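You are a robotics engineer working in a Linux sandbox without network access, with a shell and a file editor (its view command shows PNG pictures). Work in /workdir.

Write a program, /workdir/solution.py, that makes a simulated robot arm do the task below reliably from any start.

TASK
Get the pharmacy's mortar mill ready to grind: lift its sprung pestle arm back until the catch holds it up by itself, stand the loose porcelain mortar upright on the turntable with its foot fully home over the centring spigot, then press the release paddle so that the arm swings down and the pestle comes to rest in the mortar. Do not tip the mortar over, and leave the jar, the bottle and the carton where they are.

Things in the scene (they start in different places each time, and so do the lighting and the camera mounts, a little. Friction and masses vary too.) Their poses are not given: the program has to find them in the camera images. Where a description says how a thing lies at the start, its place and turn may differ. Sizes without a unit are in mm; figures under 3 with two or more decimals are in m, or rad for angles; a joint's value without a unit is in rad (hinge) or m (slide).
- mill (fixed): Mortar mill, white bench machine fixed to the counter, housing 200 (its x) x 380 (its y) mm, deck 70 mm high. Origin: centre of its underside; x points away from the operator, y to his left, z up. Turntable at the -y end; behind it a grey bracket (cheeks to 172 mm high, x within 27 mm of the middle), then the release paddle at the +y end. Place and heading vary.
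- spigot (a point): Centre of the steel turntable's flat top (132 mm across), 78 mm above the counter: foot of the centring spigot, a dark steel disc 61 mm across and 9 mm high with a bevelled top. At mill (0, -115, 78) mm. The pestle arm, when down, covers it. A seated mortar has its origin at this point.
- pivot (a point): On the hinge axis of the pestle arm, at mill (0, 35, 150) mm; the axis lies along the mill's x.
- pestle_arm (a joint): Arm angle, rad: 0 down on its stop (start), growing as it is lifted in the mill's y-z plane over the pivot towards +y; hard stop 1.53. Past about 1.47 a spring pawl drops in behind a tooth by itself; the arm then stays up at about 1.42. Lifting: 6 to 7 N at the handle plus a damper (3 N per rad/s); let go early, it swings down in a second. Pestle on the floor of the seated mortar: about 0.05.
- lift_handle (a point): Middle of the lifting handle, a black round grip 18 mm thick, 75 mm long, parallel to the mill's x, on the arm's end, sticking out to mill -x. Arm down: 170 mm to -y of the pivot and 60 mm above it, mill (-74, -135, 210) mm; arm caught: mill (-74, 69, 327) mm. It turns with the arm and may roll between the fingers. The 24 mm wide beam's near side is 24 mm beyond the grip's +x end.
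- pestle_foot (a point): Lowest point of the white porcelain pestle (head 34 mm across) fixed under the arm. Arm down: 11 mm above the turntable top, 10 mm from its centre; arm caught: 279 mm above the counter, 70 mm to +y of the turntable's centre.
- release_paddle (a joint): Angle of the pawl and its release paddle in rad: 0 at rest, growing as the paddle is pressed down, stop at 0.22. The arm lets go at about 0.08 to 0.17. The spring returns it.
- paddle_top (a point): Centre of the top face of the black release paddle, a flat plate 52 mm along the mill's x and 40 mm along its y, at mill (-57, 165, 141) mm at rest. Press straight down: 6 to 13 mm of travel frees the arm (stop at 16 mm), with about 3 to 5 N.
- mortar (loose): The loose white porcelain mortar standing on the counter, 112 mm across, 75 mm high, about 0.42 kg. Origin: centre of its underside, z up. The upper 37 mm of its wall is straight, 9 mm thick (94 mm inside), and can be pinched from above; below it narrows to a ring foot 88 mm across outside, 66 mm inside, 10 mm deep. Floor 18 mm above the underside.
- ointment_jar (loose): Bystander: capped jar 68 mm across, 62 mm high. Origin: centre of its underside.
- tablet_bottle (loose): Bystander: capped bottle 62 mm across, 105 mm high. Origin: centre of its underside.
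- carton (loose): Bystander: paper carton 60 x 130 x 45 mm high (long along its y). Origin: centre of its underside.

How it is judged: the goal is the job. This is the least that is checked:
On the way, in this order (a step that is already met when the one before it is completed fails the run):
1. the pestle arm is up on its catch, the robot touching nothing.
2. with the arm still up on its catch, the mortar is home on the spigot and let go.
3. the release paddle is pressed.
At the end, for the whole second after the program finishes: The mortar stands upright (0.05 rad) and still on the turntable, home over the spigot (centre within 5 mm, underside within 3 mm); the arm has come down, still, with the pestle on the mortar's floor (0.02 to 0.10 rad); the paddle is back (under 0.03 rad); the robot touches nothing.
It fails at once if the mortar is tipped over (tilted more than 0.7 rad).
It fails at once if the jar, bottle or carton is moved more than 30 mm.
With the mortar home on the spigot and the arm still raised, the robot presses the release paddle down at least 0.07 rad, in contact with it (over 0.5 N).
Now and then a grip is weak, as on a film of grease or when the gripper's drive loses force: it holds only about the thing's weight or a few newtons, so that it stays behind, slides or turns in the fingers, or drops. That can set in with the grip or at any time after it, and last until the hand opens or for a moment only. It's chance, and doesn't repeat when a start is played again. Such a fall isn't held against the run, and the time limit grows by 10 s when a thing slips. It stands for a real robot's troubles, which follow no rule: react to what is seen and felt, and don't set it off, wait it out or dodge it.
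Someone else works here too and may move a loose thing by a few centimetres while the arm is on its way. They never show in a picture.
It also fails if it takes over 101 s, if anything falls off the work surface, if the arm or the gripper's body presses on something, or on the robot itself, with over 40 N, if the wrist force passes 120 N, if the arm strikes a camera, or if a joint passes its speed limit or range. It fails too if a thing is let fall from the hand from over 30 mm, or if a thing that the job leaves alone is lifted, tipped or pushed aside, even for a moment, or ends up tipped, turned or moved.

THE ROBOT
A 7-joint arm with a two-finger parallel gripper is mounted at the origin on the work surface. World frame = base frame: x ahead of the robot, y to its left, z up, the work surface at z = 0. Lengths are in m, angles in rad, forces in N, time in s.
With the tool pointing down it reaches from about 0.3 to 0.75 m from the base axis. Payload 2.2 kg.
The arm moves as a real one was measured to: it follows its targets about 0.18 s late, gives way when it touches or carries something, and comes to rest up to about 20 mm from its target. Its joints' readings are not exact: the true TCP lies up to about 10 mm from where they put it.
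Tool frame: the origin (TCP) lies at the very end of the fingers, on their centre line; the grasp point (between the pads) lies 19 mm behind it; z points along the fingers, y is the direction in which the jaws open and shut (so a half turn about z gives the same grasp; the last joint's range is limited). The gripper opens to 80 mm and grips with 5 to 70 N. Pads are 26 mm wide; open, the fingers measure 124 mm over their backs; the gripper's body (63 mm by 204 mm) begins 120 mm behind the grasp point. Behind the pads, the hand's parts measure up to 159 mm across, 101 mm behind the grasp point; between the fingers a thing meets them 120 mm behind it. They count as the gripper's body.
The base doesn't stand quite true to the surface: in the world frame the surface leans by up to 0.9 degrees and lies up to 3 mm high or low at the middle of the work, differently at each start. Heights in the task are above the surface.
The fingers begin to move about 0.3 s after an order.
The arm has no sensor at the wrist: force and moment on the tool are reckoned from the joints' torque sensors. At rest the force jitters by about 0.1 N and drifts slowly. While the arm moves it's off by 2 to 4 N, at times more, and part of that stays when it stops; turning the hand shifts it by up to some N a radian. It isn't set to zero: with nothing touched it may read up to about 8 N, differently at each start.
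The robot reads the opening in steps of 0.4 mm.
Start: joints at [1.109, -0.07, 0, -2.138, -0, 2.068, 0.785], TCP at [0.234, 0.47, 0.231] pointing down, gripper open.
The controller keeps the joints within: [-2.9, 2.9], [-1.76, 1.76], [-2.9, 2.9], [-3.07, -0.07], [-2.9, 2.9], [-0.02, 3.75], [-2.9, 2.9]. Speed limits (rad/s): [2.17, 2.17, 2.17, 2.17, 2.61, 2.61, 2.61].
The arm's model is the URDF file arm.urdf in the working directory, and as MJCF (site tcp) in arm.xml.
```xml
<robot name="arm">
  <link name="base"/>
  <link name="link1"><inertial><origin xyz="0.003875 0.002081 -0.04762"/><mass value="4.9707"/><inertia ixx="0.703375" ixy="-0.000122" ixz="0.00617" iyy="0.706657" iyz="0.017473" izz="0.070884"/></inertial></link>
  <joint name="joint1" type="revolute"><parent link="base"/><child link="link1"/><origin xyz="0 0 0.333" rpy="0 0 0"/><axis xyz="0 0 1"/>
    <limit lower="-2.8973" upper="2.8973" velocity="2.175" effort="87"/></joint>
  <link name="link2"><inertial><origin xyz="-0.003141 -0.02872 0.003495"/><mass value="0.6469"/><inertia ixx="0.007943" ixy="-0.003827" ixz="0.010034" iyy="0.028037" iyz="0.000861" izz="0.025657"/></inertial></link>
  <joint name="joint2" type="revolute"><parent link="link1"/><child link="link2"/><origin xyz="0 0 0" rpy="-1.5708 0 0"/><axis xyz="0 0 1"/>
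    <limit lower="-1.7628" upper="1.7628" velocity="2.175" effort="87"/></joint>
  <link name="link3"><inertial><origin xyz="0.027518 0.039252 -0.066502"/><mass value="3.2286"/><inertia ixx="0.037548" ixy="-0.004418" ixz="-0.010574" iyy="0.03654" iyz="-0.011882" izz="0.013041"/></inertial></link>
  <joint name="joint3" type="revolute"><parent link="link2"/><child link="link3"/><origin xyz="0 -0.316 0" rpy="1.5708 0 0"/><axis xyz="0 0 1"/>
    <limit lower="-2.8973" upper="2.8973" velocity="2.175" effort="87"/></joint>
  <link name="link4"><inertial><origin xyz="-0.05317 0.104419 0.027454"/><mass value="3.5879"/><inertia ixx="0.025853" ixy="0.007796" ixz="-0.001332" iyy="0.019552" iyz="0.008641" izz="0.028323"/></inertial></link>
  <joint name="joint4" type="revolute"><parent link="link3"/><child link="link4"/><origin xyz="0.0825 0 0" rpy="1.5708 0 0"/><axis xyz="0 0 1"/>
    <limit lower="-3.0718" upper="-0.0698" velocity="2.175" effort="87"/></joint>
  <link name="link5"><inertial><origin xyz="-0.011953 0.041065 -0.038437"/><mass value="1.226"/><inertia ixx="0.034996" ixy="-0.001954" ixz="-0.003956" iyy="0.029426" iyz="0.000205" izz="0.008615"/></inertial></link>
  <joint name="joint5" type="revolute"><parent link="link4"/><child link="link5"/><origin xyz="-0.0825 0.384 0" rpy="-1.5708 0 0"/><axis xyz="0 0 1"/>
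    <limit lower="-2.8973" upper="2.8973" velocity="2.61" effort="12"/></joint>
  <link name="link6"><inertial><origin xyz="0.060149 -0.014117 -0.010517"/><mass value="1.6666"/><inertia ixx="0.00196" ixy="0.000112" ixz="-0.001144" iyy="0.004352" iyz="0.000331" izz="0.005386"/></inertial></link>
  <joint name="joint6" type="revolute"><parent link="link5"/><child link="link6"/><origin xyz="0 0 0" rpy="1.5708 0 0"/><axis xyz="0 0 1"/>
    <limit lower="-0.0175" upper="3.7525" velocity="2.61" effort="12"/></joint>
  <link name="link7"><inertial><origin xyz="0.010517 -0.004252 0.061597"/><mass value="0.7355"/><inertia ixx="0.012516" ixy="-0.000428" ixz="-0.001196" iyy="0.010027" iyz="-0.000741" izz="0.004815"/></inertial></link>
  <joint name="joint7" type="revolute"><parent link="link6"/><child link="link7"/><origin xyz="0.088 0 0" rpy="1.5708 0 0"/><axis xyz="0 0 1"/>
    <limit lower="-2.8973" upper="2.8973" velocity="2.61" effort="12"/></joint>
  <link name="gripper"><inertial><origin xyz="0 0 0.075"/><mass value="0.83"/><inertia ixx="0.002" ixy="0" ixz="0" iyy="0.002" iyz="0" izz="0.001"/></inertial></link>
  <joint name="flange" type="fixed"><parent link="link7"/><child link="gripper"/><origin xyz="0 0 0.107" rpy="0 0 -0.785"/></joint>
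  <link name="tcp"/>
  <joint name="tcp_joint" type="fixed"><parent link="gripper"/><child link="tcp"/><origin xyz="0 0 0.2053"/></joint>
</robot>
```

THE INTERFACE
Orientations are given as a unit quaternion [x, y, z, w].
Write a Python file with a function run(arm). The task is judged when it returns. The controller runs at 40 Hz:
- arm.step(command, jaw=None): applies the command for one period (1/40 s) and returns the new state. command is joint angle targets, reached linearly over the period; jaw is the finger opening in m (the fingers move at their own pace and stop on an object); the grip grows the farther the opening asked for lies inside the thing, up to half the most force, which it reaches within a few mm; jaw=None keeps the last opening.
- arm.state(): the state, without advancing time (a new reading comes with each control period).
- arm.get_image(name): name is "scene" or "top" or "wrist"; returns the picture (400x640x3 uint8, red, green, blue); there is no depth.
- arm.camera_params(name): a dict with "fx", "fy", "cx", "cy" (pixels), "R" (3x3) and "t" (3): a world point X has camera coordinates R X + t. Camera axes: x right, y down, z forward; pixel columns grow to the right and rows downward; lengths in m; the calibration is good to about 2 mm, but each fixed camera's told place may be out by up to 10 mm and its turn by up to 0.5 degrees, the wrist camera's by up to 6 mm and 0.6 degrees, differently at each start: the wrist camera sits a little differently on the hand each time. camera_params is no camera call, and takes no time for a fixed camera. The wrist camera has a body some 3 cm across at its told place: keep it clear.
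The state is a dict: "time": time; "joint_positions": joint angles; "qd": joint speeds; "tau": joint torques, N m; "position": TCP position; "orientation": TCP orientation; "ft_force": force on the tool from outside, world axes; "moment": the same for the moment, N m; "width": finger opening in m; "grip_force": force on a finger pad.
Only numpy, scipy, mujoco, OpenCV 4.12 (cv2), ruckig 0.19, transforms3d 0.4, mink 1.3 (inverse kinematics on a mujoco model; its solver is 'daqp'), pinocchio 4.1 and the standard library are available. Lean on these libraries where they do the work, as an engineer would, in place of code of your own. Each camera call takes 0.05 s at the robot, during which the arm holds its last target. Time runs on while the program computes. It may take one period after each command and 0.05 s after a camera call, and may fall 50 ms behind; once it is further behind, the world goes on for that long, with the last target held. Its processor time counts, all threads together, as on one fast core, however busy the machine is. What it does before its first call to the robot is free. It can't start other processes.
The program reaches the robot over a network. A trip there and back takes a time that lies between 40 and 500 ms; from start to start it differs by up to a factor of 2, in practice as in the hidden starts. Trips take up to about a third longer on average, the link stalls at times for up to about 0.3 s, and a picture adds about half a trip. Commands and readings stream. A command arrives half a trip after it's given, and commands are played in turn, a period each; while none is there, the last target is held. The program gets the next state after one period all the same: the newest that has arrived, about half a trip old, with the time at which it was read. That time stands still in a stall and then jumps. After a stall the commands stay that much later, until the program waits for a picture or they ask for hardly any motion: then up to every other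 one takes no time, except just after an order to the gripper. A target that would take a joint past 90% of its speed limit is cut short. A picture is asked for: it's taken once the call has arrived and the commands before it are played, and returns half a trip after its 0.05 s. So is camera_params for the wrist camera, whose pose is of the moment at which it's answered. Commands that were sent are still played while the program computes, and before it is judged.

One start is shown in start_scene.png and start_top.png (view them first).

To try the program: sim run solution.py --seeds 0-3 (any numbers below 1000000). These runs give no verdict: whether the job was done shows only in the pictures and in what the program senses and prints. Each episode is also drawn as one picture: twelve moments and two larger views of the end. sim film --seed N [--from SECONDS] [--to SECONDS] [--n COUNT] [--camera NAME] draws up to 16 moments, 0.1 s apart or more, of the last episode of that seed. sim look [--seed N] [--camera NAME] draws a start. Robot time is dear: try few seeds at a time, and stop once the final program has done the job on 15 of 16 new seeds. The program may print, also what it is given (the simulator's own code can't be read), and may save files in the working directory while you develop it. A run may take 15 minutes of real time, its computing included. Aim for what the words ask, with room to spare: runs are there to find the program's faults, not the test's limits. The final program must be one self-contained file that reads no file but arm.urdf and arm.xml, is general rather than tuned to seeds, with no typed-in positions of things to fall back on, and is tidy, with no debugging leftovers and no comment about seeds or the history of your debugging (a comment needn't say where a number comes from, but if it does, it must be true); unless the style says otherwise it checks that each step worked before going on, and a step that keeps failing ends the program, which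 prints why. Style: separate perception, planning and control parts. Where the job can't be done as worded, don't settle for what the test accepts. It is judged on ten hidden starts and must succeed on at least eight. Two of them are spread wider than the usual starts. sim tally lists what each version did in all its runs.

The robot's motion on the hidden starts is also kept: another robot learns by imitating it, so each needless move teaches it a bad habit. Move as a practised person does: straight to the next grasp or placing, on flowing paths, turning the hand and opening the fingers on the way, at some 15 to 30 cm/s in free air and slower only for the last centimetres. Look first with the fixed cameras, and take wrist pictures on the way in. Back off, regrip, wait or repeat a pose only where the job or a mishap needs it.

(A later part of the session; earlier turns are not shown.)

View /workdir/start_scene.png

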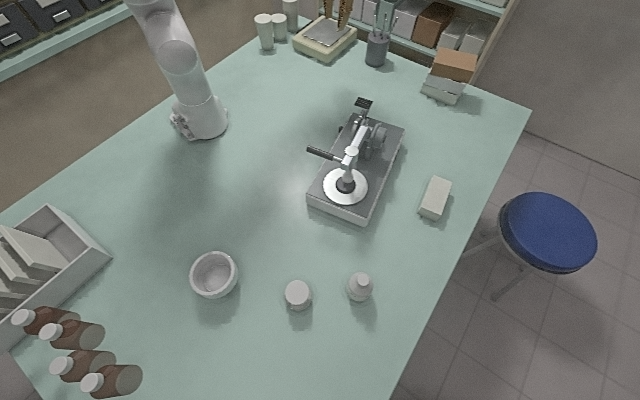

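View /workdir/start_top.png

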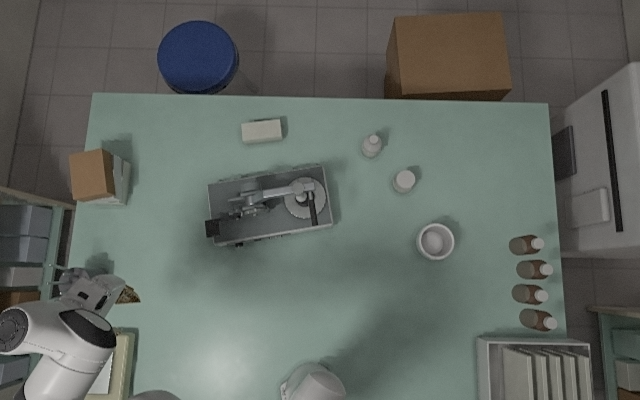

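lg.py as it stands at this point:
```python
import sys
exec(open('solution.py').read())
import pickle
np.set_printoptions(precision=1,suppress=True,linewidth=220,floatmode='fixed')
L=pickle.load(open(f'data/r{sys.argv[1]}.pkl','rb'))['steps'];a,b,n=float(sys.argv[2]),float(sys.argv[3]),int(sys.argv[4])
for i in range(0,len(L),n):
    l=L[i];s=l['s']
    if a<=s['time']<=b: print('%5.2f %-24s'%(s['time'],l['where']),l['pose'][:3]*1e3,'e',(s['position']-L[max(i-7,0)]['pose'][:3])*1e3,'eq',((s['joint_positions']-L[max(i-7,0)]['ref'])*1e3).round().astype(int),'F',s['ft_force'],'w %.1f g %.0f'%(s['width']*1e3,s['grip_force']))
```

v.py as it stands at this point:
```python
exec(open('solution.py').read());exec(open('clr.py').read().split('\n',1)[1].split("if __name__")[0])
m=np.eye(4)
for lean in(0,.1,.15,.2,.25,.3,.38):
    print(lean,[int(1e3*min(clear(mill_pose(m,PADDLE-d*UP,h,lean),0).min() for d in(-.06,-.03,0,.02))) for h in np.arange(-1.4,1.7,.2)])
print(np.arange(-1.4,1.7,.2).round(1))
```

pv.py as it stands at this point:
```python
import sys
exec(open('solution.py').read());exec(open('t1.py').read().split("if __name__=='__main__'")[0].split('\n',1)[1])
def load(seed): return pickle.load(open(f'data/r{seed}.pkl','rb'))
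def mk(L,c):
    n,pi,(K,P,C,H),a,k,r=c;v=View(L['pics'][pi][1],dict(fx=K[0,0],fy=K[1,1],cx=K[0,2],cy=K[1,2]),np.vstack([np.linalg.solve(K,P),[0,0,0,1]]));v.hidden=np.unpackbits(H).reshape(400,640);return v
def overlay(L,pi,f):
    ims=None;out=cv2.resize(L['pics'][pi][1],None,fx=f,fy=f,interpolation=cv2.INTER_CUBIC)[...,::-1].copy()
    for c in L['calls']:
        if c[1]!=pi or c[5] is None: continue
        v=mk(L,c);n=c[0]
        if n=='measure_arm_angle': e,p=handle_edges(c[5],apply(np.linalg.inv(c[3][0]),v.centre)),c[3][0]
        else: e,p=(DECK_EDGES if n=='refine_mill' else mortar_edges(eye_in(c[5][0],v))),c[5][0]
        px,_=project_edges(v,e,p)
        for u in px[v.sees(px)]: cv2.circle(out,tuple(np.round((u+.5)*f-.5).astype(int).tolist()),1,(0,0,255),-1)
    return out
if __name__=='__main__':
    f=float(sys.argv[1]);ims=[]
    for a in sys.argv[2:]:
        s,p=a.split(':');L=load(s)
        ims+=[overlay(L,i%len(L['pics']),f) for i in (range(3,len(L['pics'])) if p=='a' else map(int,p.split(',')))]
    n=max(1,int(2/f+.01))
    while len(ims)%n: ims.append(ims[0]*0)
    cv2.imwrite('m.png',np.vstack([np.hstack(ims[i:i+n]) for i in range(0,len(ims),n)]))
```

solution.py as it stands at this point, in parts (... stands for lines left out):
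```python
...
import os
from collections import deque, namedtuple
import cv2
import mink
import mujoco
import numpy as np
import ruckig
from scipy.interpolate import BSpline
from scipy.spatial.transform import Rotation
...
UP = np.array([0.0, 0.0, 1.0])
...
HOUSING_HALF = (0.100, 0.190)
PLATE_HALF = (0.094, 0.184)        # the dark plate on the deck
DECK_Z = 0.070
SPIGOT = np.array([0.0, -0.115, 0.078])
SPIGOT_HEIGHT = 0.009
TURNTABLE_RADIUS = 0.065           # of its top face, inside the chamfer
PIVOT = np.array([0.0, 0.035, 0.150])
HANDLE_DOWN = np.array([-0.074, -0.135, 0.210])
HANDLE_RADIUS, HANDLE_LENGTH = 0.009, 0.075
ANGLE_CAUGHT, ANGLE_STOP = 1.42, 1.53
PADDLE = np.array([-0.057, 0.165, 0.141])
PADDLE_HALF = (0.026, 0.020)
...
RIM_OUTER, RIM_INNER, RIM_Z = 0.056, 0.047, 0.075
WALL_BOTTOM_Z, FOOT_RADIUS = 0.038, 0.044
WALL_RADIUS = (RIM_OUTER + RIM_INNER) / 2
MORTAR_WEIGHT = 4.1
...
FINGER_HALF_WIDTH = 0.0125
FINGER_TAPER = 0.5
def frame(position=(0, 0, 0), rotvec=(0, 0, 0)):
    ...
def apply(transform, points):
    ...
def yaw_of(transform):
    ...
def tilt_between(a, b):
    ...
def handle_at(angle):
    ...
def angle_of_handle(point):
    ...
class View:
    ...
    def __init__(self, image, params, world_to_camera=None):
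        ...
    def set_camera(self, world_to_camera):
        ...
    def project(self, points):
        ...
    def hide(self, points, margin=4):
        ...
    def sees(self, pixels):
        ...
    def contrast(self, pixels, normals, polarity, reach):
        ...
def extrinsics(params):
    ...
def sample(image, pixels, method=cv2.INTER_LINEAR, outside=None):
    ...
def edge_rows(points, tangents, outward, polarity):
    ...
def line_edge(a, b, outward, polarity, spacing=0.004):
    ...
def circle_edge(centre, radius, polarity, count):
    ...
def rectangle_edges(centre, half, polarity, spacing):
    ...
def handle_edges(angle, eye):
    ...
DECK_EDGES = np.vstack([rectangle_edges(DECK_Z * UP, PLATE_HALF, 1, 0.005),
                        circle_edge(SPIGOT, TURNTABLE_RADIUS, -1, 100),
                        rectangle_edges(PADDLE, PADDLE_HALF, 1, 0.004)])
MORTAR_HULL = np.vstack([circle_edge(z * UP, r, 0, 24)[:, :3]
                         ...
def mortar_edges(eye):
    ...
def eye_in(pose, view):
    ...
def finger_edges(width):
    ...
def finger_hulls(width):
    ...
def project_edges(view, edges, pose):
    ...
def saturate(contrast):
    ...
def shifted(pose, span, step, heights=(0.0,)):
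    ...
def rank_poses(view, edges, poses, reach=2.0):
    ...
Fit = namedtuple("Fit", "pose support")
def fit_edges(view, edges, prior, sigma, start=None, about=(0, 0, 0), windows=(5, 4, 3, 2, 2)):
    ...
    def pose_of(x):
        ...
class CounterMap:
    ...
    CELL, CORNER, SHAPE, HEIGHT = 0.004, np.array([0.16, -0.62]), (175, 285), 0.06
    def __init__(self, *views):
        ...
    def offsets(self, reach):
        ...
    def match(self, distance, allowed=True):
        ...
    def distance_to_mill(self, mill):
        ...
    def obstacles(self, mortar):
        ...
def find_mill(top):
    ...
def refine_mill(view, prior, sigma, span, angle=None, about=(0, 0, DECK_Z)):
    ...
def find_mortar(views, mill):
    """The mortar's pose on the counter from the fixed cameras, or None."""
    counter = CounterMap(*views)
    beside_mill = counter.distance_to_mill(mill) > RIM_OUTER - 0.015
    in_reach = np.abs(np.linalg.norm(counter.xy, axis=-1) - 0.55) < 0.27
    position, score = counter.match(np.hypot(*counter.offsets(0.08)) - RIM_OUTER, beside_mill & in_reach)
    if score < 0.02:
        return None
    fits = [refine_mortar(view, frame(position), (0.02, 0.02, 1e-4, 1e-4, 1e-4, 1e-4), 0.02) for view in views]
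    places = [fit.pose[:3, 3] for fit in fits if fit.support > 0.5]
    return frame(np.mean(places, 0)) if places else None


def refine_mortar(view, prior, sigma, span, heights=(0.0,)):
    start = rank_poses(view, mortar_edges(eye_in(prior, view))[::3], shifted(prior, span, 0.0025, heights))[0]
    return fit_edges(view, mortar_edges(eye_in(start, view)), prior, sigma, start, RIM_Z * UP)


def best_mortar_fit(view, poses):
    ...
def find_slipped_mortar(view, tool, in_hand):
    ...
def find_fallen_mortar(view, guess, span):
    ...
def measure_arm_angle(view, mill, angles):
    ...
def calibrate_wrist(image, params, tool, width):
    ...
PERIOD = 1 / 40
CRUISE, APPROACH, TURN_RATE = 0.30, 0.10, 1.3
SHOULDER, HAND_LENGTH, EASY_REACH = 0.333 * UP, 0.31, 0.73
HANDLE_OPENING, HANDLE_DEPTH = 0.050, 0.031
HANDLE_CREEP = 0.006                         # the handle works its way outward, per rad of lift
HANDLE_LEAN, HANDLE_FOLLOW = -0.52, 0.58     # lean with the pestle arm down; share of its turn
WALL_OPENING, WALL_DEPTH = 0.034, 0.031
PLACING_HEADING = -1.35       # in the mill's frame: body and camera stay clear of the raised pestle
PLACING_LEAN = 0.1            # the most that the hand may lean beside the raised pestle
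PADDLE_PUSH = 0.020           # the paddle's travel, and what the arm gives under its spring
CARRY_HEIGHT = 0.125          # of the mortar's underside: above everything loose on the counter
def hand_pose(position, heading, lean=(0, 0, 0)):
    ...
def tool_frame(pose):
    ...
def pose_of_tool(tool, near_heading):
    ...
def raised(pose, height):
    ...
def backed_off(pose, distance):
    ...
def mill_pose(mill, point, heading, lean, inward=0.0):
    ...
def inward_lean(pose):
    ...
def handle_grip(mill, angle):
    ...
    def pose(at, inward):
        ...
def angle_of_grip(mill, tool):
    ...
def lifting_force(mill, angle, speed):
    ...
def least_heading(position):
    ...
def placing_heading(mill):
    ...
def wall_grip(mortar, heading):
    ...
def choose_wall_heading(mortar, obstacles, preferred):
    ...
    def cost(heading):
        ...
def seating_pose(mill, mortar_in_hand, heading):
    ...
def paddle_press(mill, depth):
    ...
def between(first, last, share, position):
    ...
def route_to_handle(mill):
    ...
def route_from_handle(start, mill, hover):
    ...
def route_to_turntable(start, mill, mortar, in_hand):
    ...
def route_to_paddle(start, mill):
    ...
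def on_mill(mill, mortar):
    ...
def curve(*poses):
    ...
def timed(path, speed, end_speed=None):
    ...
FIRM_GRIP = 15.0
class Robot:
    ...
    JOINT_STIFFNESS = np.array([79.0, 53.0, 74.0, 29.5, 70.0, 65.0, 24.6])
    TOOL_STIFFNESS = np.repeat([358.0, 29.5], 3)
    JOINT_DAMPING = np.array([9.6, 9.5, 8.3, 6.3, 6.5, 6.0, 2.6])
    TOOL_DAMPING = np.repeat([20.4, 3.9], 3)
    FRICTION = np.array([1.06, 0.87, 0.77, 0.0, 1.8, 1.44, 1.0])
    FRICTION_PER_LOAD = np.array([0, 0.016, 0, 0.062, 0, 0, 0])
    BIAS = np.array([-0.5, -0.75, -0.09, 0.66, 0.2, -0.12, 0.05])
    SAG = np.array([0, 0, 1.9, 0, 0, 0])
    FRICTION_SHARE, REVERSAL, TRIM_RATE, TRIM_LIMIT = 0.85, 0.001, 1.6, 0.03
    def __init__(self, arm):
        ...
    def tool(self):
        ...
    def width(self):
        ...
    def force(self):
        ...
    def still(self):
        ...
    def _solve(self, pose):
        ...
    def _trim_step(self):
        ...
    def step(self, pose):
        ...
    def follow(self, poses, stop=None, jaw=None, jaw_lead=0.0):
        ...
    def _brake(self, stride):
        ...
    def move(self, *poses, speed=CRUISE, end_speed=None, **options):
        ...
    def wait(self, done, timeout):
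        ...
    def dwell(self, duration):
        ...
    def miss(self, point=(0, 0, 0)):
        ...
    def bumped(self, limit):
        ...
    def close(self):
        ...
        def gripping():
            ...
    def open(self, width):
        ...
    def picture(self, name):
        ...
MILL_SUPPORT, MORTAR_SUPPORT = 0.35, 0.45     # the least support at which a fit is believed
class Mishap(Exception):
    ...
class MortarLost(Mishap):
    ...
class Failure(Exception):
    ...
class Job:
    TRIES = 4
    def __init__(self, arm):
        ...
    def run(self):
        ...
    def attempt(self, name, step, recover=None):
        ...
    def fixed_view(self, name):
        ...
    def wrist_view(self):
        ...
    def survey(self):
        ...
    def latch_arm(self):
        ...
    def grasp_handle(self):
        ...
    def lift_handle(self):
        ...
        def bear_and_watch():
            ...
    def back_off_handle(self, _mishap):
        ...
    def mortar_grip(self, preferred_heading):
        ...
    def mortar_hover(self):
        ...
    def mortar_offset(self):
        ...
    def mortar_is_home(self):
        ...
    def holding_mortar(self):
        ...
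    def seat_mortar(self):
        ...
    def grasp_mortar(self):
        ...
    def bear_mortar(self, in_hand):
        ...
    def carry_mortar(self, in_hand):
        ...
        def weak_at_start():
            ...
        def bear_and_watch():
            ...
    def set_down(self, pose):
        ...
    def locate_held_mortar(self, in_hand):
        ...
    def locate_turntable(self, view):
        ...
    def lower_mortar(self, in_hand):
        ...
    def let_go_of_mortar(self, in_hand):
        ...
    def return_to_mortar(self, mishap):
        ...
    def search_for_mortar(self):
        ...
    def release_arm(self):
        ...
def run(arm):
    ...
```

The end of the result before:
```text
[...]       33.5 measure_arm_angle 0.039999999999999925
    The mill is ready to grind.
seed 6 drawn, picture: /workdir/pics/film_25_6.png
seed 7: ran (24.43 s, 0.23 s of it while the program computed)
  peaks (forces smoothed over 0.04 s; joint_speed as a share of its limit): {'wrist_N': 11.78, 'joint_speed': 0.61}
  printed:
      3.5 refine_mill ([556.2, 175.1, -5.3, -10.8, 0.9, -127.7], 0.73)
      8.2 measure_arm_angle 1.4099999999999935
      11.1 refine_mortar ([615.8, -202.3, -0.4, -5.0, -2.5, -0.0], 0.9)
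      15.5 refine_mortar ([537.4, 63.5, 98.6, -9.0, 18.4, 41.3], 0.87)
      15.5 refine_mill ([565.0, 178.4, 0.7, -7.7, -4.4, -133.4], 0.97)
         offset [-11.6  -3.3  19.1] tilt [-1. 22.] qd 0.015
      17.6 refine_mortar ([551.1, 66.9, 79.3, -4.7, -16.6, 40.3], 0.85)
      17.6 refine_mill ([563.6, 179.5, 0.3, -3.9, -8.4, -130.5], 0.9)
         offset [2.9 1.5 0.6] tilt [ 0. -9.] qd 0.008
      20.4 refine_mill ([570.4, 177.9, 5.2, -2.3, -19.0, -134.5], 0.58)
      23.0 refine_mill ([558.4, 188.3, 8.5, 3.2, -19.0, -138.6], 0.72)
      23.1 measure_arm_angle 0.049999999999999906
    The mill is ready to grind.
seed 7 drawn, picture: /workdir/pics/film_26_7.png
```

```bash
cd /workdir; python lg.py 3 15.3 18.6 4; cat > v.py <<'E'
exec(open('pv.py').read().split("if __name__=='__main__':\n    f=")[0])
for s in sys.argv[1:]:
    L=load(s);print(s)
    for c in L['calls']:
        if c[0]=='refine_mortar' and c[1]>5:
            T=tool(L['pics'][c[1]][2]);ih=np.linalg.inv(T)@c[5][0];p=L['steps'][L['pics'][c[1]][3]-1]['pose']
            print('  foot',ih[:3,3]*1e3,'rim',apply(ih,RIM_Z*UP)*1e3,'axis',ih[:2,2]*1e3,'miss foot',(apply(T,ih[:3,3])-apply(tool_frame(p),ih[:3,3]))*1e3,'lean',pose_of_tool(T,0)[4:]*1e3,p[4:]*1e3)
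E
python v.py 2 3 4 5 6 7 8; python lg.py 3 5 8.5 6
```

```text
15.37 carry_mortar:941         [480.9 -39.2 139.7] e [-5.0 -5.1  8.2] eq [ -8 -18  -2   6  -4 -35 -10] F [ 1.4 -2.4 -3.7] w 7.7 g 35
15.48 lower_mortar:985         [480.9 -39.2 139.7] e [-4.7 -3.8  6.7] eq [ -5 -17  -2   2  -4 -28  -5] F [ 1.6 -2.8 -4.3] w 7.7 g 35
16.00 lower_mortar:993         [481.1 -39.2 139.6] e [-2.2 -1.0 -2.9] eq [-1  2  0 -5 -3  2 -1] F [ 3.0 -2.4 -3.8] w 7.7 g 35
16.12 lower_mortar:993         [483.9 -38.4 138.1] e [-1.8 -1.0 -2.5] eq [-1  2  0 -4 -3  2 -1] F [ 2.6 -2.5 -4.2] w 7.7 g 35
16.23 lower_mortar:993         [490.3 -36.7 134.7] e [-2.2 -1.2 -2.0] eq [-1  0  0 -5 -2  1 -1] F [ 2.5 -2.6 -4.1] w 7.7 g 35
16.33 lower_mortar:993         [497.1 -34.8 131.1] e [-5.3 -2.1 -0.2] eq [ -4 -10   0 -11  -2  -4  -3] F [ 2.0 -2.6 -4.0] w 7.7 g 35
16.44 lower_mortar:993         [501.0 -33.8 129.1] e [-7.3 -2.7  1.4] eq [ -6 -18   0 -15  -2  -8  -4] F [ 0.7 -2.9 -3.4] w 7.7 g 35
16.52 lower_mortar:993         [501.7 -33.6 128.7] e [-7.0 -2.6  1.4] eq [ -5 -17   0 -15  -2  -8  -4] F [ 0.6 -2.5 -4.5] w 7.7 g 35
16.63 lower_mortar:994         [501.7 -33.6 128.7] e [-1.8 -1.1 -1.8] eq [-2  1  0 -4 -2  1  0] F [ 0.7 -1.2 -5.5] w 7.7 g 35
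16.72 lower_mortar:996         [501.7 -33.6 128.7] e [ 0.8 -0.3 -3.6] eq [ 0 10  0  3 -1  5  1] F [ 0.3 -2.1 -4.2] w 7.7 g 35
16.83 lower_mortar:996         [501.7 -33.6 127.6] e [ 1.7 -0.3 -3.0] eq [ 0 11  0  4 -1  5  1] F [-0.5 -2.1 -5.8] w 7.7 g 35
16.91 lower_mortar:996         [501.7 -33.6 124.0] e [ 1.9 -0.3 -2.7] eq [ 0 10  0  5 -1  5  1] F [-0.8 -2.0 -5.7] w 7.7 g 35
17.02 lower_mortar:996         [501.7 -33.6 119.1] e [ 2.0 -0.3 -1.0] eq [ 0  8  0  6 -1  1  1] F [-0.9 -2.0 -5.7] w 7.7 g 35
17.13 lower_mortar:996         [501.7 -33.6 114.9] e [ 1.9 -0.2  2.7] eq [  0   1   0  10   0 -10   1] F [-0.4 -1.7 -4.9] w 7.7 g 35
17.23 lower_mortar:996         [501.7 -33.6 112.9] e [ 2.2 -0.2  6.7] eq [  0  -7   0  12   0 -17   0] F [-0.7 -1.4  0.4] w 7.7 g 35
17.33 lower_mortar:996         [501.7 -33.6 112.7] e [ 3.6 -0.1 10.4] eq [  0 -14   0  13   0 -19   0] F [-1.5 -1.3  2.9] w 7.7 g 35
17.43 lower_mortar:998         [501.7 -33.6 112.7] e [ 4.6 -0.1 11.7] eq [  0 -16   1  12   0 -17   0] F [-2.2 -0.9  3.3] w 7.7 g 35
17.53 lower_mortar:998         [501.7 -33.6 112.7] e [ 4.9 -0.1 11.8] eq [  0 -16   1  12   0 -16   0] F [-1.9 -1.1  2.6] w 7.7 g 35
17.62 lower_mortar:998         [501.7 -33.6 112.7] e [ 4.9 -0.1 11.7] eq [  0 -16   1  12   0 -16   0] F [-1.7 -1.1  3.7] w 7.7 g 35
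17.73 lower_mortar:998         [501.7 -33.6 112.7] e [ 4.7 -0.1 11.6] eq [  0 -16   1  12   0 -16   0] F [-1.9 -1.2  5.8] w 7.7 g 35
17.82 lower_mortar:998         [501.7 -33.6 112.7] e [ 4.7 -0.1 11.6] eq [  0 -16   1  12   0 -16   0] F [-1.9 -1.1  6.1] w 7.7 g 35
17.94 lower_mortar:998         [501.7 -33.6 112.7] e [ 4.8 -0.0 11.6] eq [  0 -16   1  12   0 -16   0] F [-1.8 -1.2  6.4] w 7.7 g 35
18.03 lower_mortar:998         [501.7 -33.6 112.7] e [ 4.8 -0.1 11.6] eq [  0 -16   1  12   0 -16   0] F [-1.9 -1.2  6.5] w 7.7 g 35
18.13 lower_mortar:985         [501.7 -33.6 112.7] e [ 4.8 -0.1 11.6] eq [  0 -16   1  12   0 -16   0] F [-1.9 -1.2  6.5] w 7.7 g 35
18.50 lower_mortar:993         [501.5 -33.5 112.9] e [ 4.7 -0.1 11.6] eq [  0 -16   1  12   0 -16   0] F [-1.8 -1.2  6.5] w 7.7 g 35
18.60 lower_mortar:993         [499.7 -32.7 115.4] e [ 4.7 -0.1 11.6] eq [  0 -16   1  12   0 -16   0] F [-1.8 -1.2  6.5] w 7.7 g 35
2
  foot [ -0.3 -50.2  44.1] rim [ -0.4 -50.6 -30.9] axis [-1.3 -5.1] miss foot [-2.7  1.6 -2. ] lean [-14.6  11.2] [-14.7   6.5]
  foot [ -1. -50.  44.] rim [ -0.3 -49.9 -31. ] axis [9.2 1. ] miss foot [ 1.4 -0.3  1.8] lean [-11.7  -5.1] [-10.1  -2.3]
3
  foot [  0.1 -50.1  41.3] rim [  0.3 -50.5 -33.7] axis [ 1.9 -4.4] miss foot [-3.  -1.1 -3.5] lean [-16.8   4.3] [-15.   -1.7]
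  foot [ -0.3 -50.4  40.7] rim [  0.2 -50.3 -34.3] axis [7.2 0.3] miss foot [ 5.2 -0.1 12.2] lean [-16.2 -23.3] [-15.4 -11.4]
  foot [  0.3 -53.   34.7] rim [  0.7 -52.5 -40.3] axis [6.1 7.4] miss foot [-2.2 -2.8 -1.9] lean [-20.1  -9.3] [-21.3 -12.8]
4
  foot [ -0.5 -49.9  45. ] rim [ -1.  -50.5 -30. ] axis [-7.2 -8.3] miss foot [-2.8  0.9 -2.7] lean [-25.2  12.3] [-26.    6.9]
  foot [ -0.5 -48.5  45.5] rim [ -0.2 -49.3 -29.5] axis [  4.2 -11.3] miss foot [0.5 2.1 3.1] lean [-16.2 -13.5] [-16.1  -8.8]
5
  foot [  1.2 -50.2  43.4] rim [  1.4 -50.5 -31.6] axis [ 2.7 -4.3] miss foot [-1.3 -1.  -2. ] lean [-11.4  12.6] [-8.8  8.6]
  foot [  1.4 -50.2  41.4] rim [  1.4 -49.7 -33.6] axis [0.  6.8] miss foot [1.3 0.7 1.6] lean [-7.  -0.9] [-6.8  2. ]
6
  foot [ -7.1 -58.  115. ] rim [ -7.6 -57.9  40. ] axis [-7.   1.7] miss foot [-2.2 -0.1 -3.8] lean [2.3 4.3] [0. 0.]
  foot [ -1.6 -49.9  40.1] rim [ -1.4 -50.3 -34.9] axis [ 2.9 -6.4] miss foot [-1.2 -0.1 -1.7] lean [-19.3  15.1] [-19.9  10.8]
  foot [ -1.3 -52.7  38.6] rim [ -0.1 -54.1 -36.4] axis [ 15.3 -18.3] miss foot [3.4 1.3 1.6] lean [-18.2  -8.3] [-17.5  -0.7]
7
  foot [ -0.9 -49.7  43.4] rim [ -0.6 -50.7 -31.6] axis [  4. -13.] miss foot [-2.5  0.8 -2.9] lean [-12.2   4.9] [-10.8   1.5]
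  foot [ -1.  -50.8  40.4] rim [ -0.6 -50.9 -34.6] axis [ 4.7 -0.9] miss foot [ 0.6  1.7 -0.3] lean [ -8.9 -18.1] [-10.8 -17.2]
8
  foot [  0.1 -57.5 111.1] rim [ -0.5 -58.1  36.1] axis [-7.  -8.5] miss foot [-0.9  0.1 -5. ] lean [1.7 2.7] [0. 0.]
  foot [ -0.5 -49.6  45.6] rim [ -0.3 -50.6 -29.4] axis [  3.2 -13.5] miss foot [-0.9  1.5 -1.3] lean [-30.6  10.3] [-30.    7.1]
  foot [ -0.8 -50.5  44.1] rim [  0.3 -51.  -30.9] axis [14.5 -5.5] miss foot [0.5 0.5 1. ] lean [-23.9 -13.5] [-23.6 -11.2]
 5.08 grasp_handle:842         [456.7 -32.2 173.9] e [-2.4 -0.5  0.1] eq [-3 -7  1 -8 -1  1  1] F [ 2.9 -0.7 -1.0] w 46.5 g 0
 5.25 grasp_handle:842         [456.7 -32.2 173.9] e [-2.5  0.1 -1.3] eq [-1 -5  1 -9  0  3  0] F [ 2.4 -0.5 -0.7] w 30.3 g 0
 5.39 grasp_handle:842         [456.7 -32.2 173.9] e [-2.0  3.4 -0.3] eq [ 2 -5  0 -9  8  0 -1] F [-1.6  0.6  7.1] w 16.2 g 7
 5.53 lift_handle:855          [456.7 -32.1 174.2] e [-2.0  3.6 -0.1] eq [ 3 -5  0 -9  8  0 -2] F [-0.8 -0.4  2.2] w 14.8 g 35
 5.69 lift_handle:855          [456.6 -29.6 182.5] e [-2.0  3.6 -0.2] eq [ 2 -5  0 -9  8  0 -3] F [-0.7 -0.4  2.4] w 14.8 g 35
 5.83 lift_handle:855          [456.2 -20.9 204.0] e [-1.9  2.0 -5.9] eq [ -9  15   0  -5  24  -3 -29] F [ 2.4 -2.4 -7.1] w 14.8 g 35
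 5.99 lift_handle:855          [455.7  -7.1 227.2] e [ -1.6  -3.5 -16.1] eq [-25  46   0   3  33  -1 -63] F [  0.7  -4.2 -10.9] w 14.8 g 35
 6.14 lift_handle:855          [455.0  10.3 247.8] e [ -1.1  -6.3 -13.2] eq [-23  31   0  -2  19   6 -53] F [ 1.4 -4.9 -9.9] w 14.8 g 35
 6.28 lift_handle:855          [454.1  30.9 265.2] e [ -0.2  -8.7 -11.0] eq [-32  19   0 -11  28  14 -63] F [ 4.0 -6.4 -7.9] w 15.1 g 35
 6.43 lift_handle:855          [453.2  54.1 279.0] e [  0.9 -12.1  -9.7] eq [-38   8   0 -19  26  24 -65] F [ 2.0 -9.0 -7.2] w 15.1 g 35
 6.58 lift_handle:855          [452.2  79.2 288.7] e [  1.7 -18.5  -9.8] eq [-55   4   0 -24  27  29 -77] F [ 1.8 -9.6 -3.8] w 15.1 g 27
 6.72 lift_handle:855          [451.2 105.1 294.2] e [  2.1 -17.3  -6.0] eq [-57  -9   0 -27  33  30 -79] F [ 4.3 -7.9 -5.5] w 26.8 g 4
 6.89 lift_handle:855          [450.3 127.4 295.4] e [  2.6 -11.5  -2.8] eq [-39 -20   0 -30  21  35 -56] F [ 3.9 -8.4 -4.6] w 43.3 g 4
 7.04 lift_handle:855          [449.6 145.7 294.1] e [ 3.0 -8.7 -2.1] eq [-27 -16   0 -24   9  30 -38] F [  3.5 -10.9  -0.9] w 57.4 g 4
 7.18 lift_handle:855          [449.0 160.5 291.5] e [  3.7 -10.1   0.6] eq [-25 -16   0 -18   1  21 -33] F [  3.8 -10.1   1.8] w 52.4 g 4
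 7.32 lift_handle:855          [448.7 169.3 289.3] e [  4.3 -11.0   4.0] eq [-27 -22   0 -16   1  18 -34] F [ 3.1 -9.8  2.2] w 39.4 g 4
 7.48 lift_handle:855          [448.6 170.7 288.9] e [ 4.6 -4.6  5.4] eq [ -8 -11   0  -1 -11   6 -14] F [ 3.3 -8.6  2.8] w 22.9 g 4
 7.64 lift_handle:861          [448.7 168.5 289.4] e [ 4.8 -3.2  5.8] eq [  7   6   0  15 -28 -14   5] F [  4.4 -10.4   3.7] w 15.1 g 35
 7.79 lift_handle:861          [449.1 158.9 291.6] e [ 4.8 -2.1  5.5] eq [ 11  11  -1  20 -30 -18  10] F [ 2.6 -7.9  2.8] w 15.1 g 35
 7.93 lift_handle:861          [449.3 151.6 293.2] e [4.4 5.0 4.0] eq [ 37  36  -3  42 -43 -37  41] F [ 3.0 -3.0  3.7] w 15.1 g 35
 8.09 lift_handle:862          [449.4 151.1 293.3] e [4.0 1.1 4.7] eq [ 20  20  -6  31 -22 -25  22] F [ 2.0 -3.2 -0.1] w 15.1 g 35
 8.24 lift_handle:862          [449.4 151.1 293.3] e [3.7 1.9 3.8] eq [-2 -6 -7  4 14 11 -7] F [ 2.9  0.7 -0.1] w 14.8 g 35
 8.39 lift_handle:862          [449.4 151.1 293.3] e [2.6 2.7 2.4] eq [-2 -6 -5  0 13 13 -7] F [ 2.4 -2.6 -0.3] w 25.0 g 0
```

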